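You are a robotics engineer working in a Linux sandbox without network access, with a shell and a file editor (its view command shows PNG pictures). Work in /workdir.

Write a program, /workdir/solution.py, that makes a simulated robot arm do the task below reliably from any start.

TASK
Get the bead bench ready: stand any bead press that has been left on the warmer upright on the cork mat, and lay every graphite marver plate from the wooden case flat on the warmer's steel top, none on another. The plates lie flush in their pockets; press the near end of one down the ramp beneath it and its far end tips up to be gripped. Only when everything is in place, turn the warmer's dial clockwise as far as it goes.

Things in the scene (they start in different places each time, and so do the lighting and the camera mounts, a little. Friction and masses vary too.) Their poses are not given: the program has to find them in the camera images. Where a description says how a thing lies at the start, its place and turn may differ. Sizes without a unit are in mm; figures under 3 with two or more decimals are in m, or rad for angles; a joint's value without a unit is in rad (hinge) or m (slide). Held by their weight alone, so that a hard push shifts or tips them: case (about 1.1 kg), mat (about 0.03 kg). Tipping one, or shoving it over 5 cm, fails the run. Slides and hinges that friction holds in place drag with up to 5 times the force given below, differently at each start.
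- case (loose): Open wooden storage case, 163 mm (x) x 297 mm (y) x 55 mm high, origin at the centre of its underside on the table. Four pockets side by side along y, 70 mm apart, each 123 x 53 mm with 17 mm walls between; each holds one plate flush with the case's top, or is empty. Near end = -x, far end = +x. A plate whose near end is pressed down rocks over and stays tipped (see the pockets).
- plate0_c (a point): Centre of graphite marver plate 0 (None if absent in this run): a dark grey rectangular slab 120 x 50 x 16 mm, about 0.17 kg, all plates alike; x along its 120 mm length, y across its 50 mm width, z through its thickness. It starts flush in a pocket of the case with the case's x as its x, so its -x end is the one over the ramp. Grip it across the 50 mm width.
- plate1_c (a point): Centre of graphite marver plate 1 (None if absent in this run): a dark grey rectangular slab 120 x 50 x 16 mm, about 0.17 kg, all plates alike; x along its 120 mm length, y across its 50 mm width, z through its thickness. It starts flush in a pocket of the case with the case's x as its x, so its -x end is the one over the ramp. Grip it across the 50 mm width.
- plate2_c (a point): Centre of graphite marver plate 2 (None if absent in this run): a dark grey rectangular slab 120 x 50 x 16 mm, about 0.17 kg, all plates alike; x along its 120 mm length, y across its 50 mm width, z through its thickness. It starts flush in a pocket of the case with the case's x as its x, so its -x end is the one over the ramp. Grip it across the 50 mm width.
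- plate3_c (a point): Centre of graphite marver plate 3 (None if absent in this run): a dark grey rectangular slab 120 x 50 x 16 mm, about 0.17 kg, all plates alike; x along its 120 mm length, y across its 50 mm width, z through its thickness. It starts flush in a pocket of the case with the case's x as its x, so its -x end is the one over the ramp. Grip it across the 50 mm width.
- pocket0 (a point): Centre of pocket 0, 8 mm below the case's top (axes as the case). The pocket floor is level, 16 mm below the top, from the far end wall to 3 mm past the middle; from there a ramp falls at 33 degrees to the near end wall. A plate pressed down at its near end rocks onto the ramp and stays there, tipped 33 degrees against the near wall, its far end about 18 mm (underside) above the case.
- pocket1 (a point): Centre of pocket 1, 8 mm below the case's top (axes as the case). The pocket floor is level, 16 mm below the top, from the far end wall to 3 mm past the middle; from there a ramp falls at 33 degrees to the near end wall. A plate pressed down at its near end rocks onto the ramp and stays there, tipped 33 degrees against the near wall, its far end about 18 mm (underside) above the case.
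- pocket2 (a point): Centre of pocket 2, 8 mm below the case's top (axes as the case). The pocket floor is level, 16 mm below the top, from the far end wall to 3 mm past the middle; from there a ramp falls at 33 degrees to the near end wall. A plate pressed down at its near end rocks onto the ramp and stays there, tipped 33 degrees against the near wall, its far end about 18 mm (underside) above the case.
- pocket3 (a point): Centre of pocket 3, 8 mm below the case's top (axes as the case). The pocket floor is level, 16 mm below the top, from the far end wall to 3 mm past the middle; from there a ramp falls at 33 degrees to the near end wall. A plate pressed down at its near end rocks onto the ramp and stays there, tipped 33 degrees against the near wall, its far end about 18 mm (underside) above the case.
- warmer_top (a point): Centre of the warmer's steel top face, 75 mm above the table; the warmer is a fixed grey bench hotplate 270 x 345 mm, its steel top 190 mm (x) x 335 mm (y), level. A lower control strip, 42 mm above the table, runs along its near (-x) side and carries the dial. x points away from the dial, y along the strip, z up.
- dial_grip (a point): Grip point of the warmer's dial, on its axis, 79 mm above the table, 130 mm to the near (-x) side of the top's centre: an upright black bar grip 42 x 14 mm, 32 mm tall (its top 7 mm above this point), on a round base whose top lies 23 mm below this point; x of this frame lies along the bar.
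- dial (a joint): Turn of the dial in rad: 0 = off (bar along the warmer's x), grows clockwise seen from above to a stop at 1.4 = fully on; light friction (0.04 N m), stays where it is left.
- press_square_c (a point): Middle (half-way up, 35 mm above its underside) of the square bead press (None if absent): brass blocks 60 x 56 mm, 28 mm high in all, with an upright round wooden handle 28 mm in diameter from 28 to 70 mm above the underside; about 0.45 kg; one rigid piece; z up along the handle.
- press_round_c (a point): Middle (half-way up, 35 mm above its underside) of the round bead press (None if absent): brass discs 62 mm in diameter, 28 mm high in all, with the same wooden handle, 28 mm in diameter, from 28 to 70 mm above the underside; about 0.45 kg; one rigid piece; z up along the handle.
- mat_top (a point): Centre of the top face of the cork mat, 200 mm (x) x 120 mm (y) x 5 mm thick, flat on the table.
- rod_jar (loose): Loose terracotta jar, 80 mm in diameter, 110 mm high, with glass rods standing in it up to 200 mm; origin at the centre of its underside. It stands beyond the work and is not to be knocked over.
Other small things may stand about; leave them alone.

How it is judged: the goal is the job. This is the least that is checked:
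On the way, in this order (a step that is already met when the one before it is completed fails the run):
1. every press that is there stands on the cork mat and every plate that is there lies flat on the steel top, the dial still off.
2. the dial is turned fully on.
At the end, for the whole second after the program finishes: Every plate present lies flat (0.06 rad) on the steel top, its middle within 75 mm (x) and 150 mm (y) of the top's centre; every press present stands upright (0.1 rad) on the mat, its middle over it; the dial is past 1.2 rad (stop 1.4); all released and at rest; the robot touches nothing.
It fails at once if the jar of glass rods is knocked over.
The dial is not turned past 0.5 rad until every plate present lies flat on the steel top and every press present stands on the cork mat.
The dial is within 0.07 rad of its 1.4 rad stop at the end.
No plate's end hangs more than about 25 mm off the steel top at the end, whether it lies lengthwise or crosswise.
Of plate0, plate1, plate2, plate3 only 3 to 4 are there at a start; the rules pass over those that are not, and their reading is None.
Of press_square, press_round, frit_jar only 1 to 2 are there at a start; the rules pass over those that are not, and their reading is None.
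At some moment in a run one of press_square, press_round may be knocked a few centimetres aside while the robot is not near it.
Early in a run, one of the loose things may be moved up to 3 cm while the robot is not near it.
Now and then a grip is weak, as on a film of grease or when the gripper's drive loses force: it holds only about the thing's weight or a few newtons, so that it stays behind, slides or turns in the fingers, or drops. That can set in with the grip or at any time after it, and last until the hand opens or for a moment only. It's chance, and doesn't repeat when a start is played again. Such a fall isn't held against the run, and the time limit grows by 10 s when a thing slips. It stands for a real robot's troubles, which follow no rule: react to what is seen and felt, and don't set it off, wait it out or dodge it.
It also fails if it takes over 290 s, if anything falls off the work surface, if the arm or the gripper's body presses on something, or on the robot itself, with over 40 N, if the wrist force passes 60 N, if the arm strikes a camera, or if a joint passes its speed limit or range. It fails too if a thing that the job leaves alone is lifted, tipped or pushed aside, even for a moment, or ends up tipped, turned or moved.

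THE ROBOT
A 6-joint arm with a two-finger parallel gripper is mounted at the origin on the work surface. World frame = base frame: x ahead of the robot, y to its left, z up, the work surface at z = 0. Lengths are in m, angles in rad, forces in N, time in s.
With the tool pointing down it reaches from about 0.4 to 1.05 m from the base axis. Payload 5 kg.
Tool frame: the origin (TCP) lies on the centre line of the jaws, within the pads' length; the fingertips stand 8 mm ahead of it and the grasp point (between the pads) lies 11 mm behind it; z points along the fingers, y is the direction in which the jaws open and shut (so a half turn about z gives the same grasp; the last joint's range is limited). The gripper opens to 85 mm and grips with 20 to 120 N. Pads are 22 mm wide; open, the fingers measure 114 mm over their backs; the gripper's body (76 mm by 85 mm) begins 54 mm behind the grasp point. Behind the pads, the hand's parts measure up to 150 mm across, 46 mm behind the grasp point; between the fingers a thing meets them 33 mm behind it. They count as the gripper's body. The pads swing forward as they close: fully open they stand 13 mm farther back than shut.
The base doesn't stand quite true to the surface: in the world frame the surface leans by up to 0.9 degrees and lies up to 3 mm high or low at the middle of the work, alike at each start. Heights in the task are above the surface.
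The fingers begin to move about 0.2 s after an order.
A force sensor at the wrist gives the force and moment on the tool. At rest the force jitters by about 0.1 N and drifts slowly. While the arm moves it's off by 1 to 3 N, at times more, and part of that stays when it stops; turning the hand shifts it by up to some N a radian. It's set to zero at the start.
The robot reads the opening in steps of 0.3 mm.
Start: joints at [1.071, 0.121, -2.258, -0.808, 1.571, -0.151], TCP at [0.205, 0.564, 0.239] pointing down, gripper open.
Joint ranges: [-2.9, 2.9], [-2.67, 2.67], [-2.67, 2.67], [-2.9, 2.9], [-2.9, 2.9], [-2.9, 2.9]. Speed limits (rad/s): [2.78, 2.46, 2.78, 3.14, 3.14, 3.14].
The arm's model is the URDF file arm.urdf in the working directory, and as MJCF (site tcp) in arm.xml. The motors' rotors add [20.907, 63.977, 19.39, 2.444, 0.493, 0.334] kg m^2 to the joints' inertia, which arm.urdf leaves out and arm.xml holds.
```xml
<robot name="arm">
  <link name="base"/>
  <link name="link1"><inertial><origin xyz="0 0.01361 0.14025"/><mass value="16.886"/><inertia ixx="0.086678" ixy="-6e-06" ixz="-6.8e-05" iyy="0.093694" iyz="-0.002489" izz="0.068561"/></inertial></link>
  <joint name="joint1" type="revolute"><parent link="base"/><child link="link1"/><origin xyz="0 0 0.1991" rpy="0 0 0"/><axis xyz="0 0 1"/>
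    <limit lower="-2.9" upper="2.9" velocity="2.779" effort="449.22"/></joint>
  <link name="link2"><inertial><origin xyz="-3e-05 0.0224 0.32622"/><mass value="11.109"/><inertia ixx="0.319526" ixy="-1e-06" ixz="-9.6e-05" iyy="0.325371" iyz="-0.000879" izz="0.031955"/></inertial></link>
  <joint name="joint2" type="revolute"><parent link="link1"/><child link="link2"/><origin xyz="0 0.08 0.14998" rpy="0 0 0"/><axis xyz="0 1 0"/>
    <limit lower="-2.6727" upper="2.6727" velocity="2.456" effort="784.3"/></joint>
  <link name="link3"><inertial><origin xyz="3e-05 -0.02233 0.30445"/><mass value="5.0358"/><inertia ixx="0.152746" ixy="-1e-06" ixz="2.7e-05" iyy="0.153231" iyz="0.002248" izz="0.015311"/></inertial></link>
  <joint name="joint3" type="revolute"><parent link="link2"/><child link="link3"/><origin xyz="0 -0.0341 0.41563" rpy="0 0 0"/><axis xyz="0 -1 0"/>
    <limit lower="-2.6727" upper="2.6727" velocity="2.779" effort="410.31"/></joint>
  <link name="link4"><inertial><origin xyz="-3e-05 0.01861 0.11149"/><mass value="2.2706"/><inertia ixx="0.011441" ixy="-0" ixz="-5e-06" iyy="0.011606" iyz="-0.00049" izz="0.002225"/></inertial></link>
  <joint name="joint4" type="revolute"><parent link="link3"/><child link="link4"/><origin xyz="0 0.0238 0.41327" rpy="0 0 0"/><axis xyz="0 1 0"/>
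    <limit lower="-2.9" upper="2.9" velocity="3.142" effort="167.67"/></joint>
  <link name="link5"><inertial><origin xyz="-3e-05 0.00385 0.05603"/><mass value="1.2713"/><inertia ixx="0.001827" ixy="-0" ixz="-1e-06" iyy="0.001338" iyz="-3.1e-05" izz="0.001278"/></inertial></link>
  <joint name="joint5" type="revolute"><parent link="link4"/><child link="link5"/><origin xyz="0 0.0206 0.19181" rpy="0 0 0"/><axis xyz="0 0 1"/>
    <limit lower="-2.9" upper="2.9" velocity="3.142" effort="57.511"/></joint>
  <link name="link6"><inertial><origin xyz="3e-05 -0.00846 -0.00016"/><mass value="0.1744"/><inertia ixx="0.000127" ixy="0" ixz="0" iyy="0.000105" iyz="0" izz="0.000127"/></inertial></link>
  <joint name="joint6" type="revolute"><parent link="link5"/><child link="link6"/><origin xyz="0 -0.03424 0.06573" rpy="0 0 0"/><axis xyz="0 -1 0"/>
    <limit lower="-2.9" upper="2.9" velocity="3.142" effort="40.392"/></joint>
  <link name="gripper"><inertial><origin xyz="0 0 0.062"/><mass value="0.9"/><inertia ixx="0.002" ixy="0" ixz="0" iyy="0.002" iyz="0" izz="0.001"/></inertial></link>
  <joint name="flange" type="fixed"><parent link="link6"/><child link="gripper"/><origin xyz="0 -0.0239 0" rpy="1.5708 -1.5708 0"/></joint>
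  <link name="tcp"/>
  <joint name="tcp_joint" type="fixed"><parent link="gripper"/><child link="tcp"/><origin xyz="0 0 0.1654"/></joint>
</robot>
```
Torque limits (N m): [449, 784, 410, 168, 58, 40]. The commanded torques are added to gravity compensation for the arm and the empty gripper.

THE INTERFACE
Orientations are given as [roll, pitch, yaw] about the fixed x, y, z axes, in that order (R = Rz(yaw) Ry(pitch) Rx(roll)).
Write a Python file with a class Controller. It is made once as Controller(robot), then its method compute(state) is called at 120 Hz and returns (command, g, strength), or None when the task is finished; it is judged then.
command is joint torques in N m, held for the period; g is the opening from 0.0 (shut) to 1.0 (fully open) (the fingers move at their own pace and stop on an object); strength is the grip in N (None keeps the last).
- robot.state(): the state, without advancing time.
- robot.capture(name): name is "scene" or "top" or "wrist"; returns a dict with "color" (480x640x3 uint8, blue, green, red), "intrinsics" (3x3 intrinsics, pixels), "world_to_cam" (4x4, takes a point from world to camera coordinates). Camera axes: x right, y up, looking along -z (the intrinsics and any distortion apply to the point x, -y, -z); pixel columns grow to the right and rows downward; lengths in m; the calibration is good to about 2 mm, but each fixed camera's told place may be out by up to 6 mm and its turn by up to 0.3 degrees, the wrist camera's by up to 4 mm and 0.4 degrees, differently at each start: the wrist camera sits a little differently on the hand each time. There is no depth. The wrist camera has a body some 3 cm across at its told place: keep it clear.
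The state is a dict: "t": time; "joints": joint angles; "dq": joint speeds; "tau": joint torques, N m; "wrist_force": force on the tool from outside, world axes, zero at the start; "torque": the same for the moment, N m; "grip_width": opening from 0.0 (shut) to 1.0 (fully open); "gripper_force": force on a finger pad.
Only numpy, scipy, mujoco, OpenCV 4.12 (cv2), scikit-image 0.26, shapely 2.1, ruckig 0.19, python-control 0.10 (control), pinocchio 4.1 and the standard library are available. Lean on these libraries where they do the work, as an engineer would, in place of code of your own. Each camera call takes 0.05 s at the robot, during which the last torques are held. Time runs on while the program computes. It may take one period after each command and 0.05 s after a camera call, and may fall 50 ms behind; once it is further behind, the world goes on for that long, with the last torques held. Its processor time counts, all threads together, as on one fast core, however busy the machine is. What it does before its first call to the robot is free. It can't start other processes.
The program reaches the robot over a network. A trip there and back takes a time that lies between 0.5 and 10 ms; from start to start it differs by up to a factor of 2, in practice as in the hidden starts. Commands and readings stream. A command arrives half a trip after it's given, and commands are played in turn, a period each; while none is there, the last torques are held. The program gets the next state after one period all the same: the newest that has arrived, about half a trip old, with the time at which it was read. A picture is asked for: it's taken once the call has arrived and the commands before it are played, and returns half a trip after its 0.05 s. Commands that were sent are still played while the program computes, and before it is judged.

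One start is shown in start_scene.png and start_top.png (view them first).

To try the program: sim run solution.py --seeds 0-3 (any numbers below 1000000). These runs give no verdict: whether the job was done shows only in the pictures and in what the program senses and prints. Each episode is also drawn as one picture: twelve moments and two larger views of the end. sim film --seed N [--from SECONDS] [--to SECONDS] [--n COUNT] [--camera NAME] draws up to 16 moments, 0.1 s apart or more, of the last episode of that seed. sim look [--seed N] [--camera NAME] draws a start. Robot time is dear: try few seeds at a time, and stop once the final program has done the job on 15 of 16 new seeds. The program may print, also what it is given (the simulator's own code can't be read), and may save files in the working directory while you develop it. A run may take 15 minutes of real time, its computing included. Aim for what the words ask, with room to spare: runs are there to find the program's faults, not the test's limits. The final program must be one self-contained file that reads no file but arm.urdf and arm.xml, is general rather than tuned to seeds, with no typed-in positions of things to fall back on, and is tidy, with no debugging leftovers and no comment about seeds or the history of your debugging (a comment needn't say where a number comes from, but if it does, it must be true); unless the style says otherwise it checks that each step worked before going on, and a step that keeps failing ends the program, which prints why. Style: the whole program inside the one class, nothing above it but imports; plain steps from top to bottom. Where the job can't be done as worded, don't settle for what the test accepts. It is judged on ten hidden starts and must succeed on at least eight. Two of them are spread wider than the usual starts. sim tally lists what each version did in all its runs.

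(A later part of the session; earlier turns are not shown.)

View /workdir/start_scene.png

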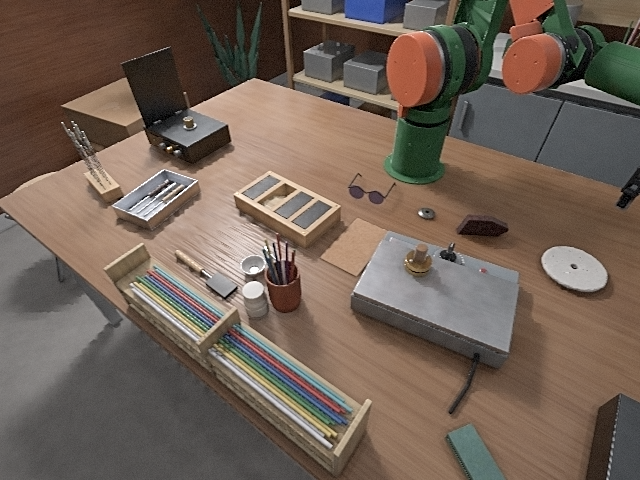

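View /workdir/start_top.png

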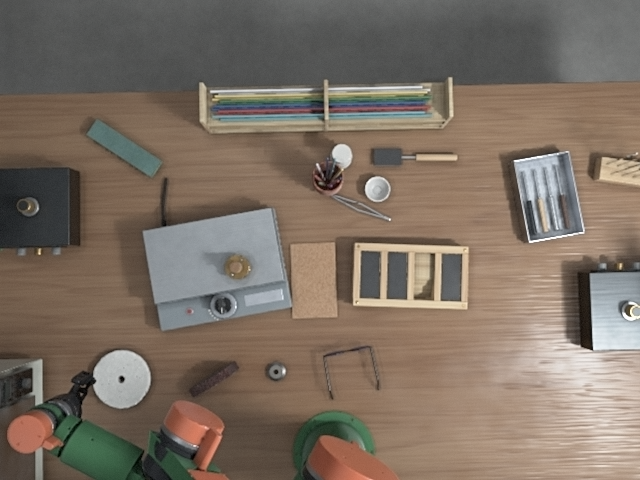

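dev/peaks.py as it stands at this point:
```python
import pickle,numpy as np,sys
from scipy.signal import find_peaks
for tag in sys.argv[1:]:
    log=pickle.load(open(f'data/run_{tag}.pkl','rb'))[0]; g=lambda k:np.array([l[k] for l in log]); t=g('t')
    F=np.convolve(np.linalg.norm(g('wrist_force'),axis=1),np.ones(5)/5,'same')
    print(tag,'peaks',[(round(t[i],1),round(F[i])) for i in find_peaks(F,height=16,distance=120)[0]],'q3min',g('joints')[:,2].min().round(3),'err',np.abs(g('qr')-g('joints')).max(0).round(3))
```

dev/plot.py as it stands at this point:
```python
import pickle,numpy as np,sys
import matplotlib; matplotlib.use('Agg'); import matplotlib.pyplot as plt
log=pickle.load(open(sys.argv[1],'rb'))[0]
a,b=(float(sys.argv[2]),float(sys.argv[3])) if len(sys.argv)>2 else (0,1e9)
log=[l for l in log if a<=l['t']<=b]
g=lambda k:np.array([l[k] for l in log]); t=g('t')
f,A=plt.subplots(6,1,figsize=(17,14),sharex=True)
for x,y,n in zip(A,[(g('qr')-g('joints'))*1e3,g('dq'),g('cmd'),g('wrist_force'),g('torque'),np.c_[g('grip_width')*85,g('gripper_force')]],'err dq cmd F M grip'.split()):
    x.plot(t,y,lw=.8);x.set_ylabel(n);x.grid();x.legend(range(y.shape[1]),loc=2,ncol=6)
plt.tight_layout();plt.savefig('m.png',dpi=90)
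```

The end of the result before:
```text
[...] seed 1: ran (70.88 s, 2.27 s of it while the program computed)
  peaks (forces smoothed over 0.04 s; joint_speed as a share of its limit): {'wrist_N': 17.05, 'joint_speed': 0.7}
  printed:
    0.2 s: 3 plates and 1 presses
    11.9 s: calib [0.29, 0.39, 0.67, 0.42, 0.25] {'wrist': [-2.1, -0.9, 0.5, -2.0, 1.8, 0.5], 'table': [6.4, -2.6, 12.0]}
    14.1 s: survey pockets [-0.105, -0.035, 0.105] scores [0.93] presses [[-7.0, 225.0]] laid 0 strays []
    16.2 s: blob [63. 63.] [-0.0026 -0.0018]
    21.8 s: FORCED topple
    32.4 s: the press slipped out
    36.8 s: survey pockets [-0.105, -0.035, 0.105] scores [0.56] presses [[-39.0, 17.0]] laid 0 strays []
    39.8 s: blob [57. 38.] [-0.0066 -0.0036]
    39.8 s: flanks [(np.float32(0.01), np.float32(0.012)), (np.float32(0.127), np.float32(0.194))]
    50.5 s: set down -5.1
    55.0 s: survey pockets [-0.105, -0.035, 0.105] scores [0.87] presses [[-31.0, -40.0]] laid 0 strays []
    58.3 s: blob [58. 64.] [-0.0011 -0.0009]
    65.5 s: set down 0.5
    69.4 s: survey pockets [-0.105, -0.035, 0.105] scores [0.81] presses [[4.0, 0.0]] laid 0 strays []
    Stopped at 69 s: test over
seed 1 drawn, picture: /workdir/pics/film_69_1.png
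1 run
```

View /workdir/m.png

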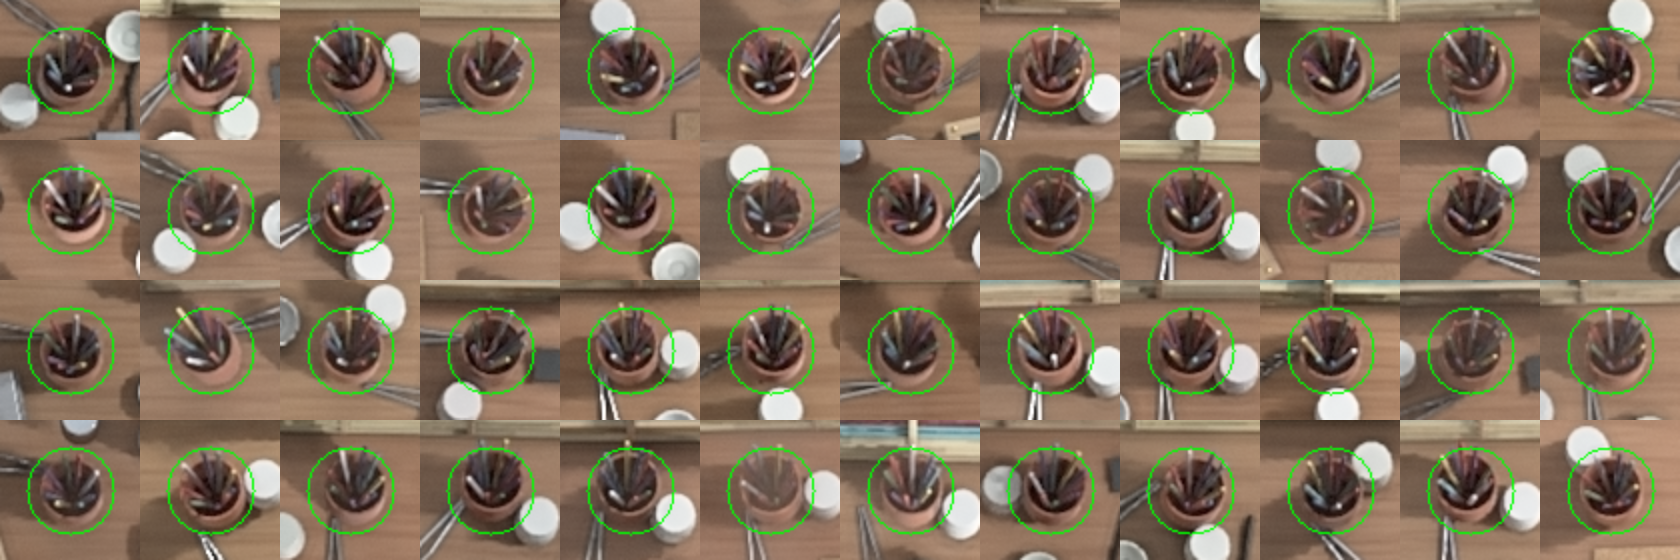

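```bash
cd /workdir; python dev/peaks.py 44 33 41; sim film --seed 4 --from 19.2 --to 21.9 --n 12; python dev/plot.py data/run_44.pkl 49 57
```

View /workdir/pics/part_2_4.png

View /workdir/m.png

```text
44 peaks [(np.float64(21.3), 19), (np.float64(37.1), 18), (np.float64(52.5), 24), (np.float64(78.3), 16), (np.float64(163.6), 35)] q3min -2.62 err [0.002 0.005 0.002 0.008 0.004 0.007]
33 peaks [(np.float64(21.3), 18), (np.float64(38.2), 16), (np.float64(44.4), 33)] q3min -2.638 err [0.001 0.004 0.002 0.006 0.004 0.004]
41 peaks [(np.float64(19.0), 16)] q3min -2.639 err [0.001 0.002 0.003 0.003 0.004 0.005]
picture: /workdir/pics/part_2_4.png
```

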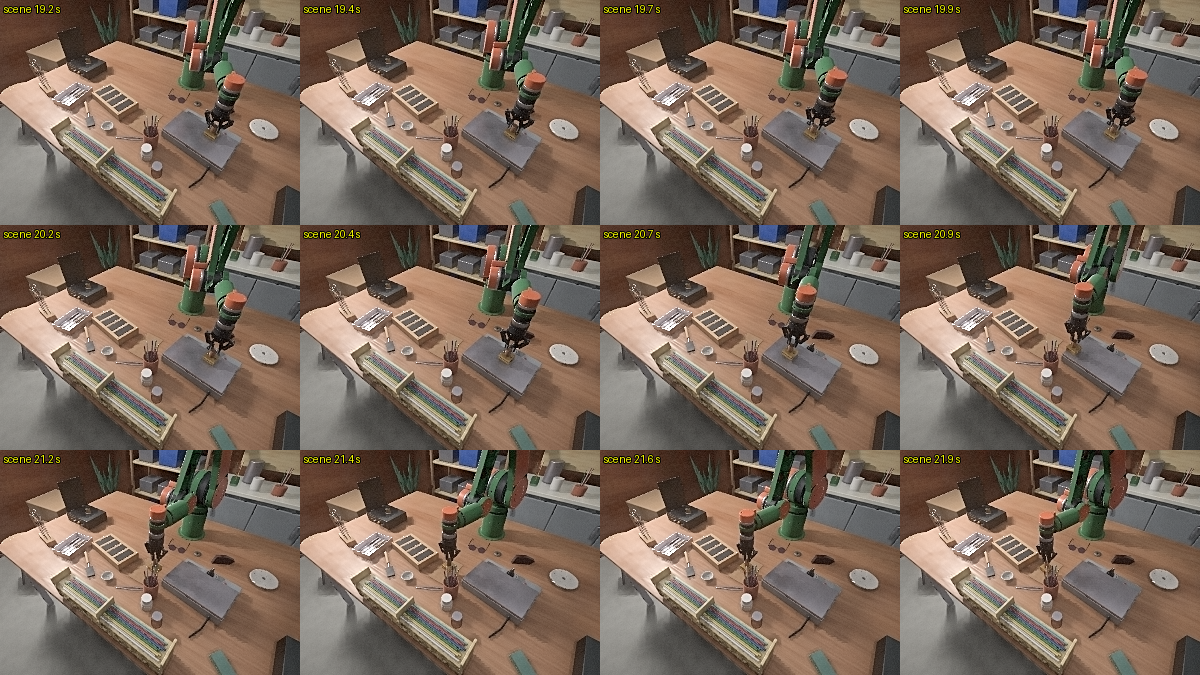

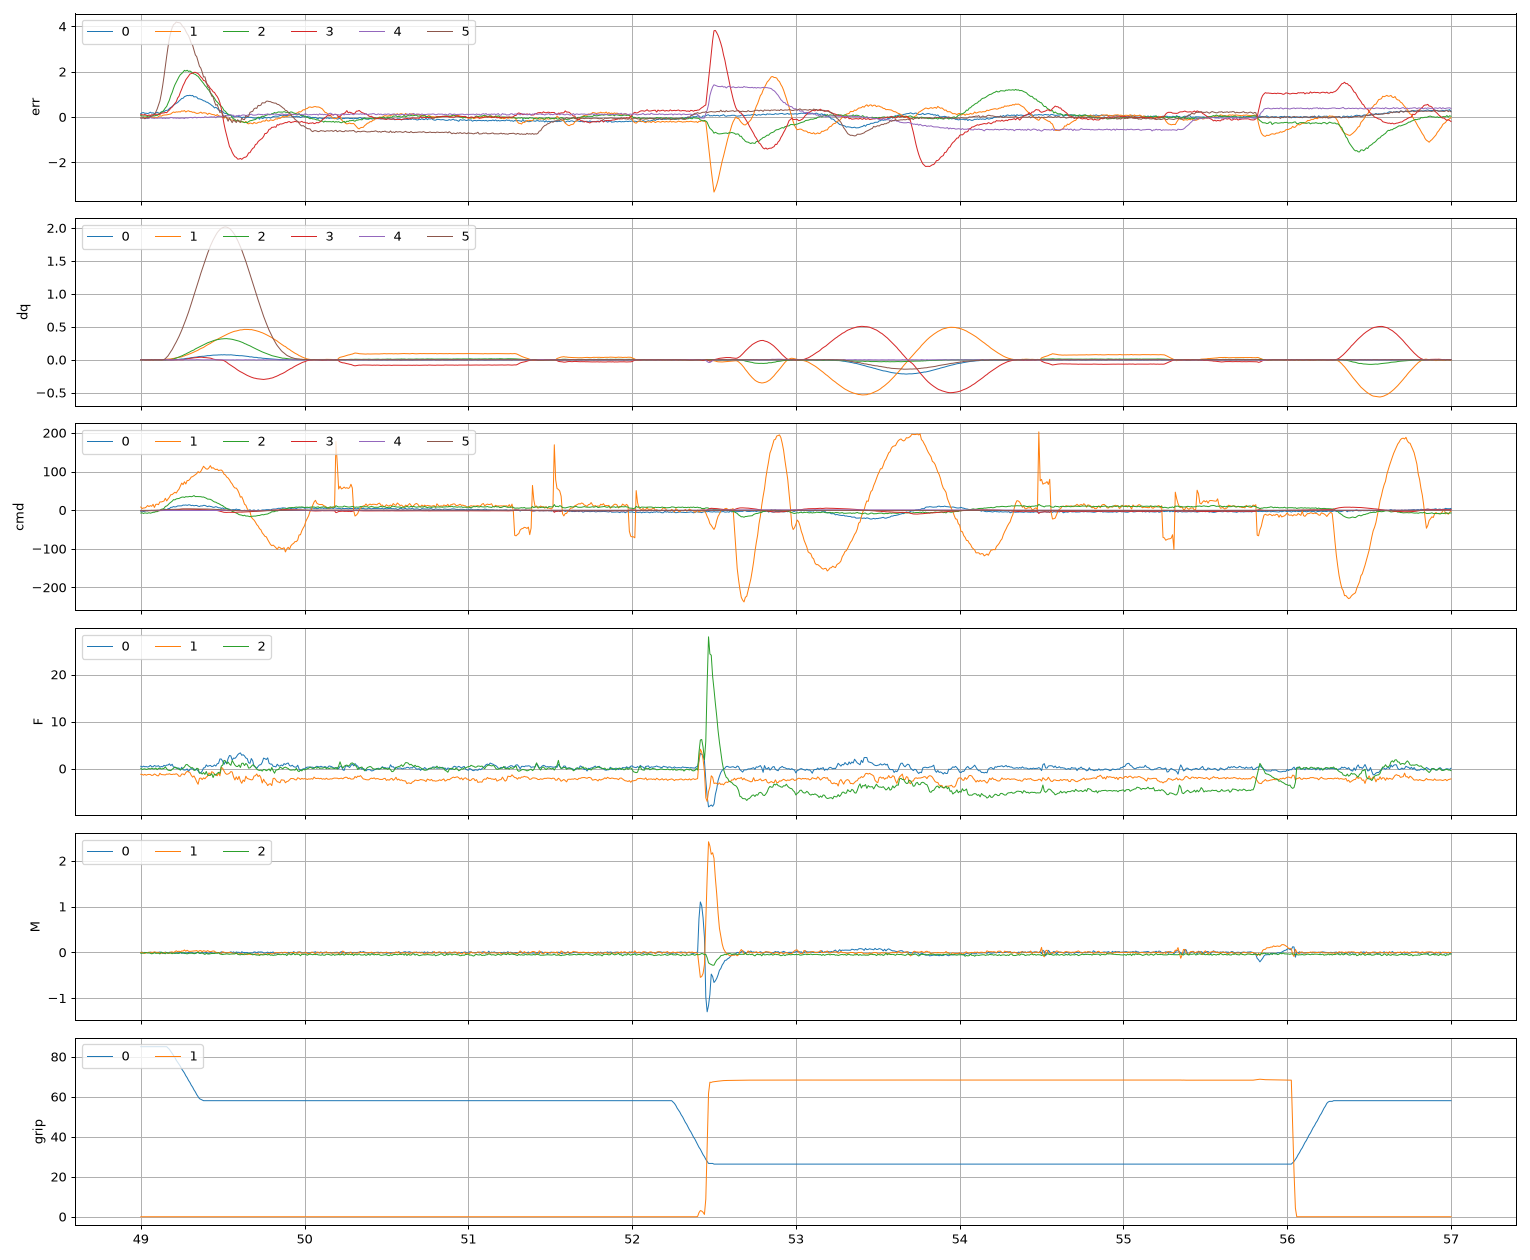

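```bash
cd /workdir; sim film --seed 4 --from 18.9 --to 21.93 --n 16 --camera wrist; sim film --seed 4 --from 21.0 --to 21.93 --n 6 --camera top; python dev/plot.py data/run_44.pkl 161 169
```

View /workdir/pics/part_3_4.png

View /workdir/m.png

```text
picture: /workdir/pics/part_3_4.png
picture: /workdir/pics/part_4_4.png
```

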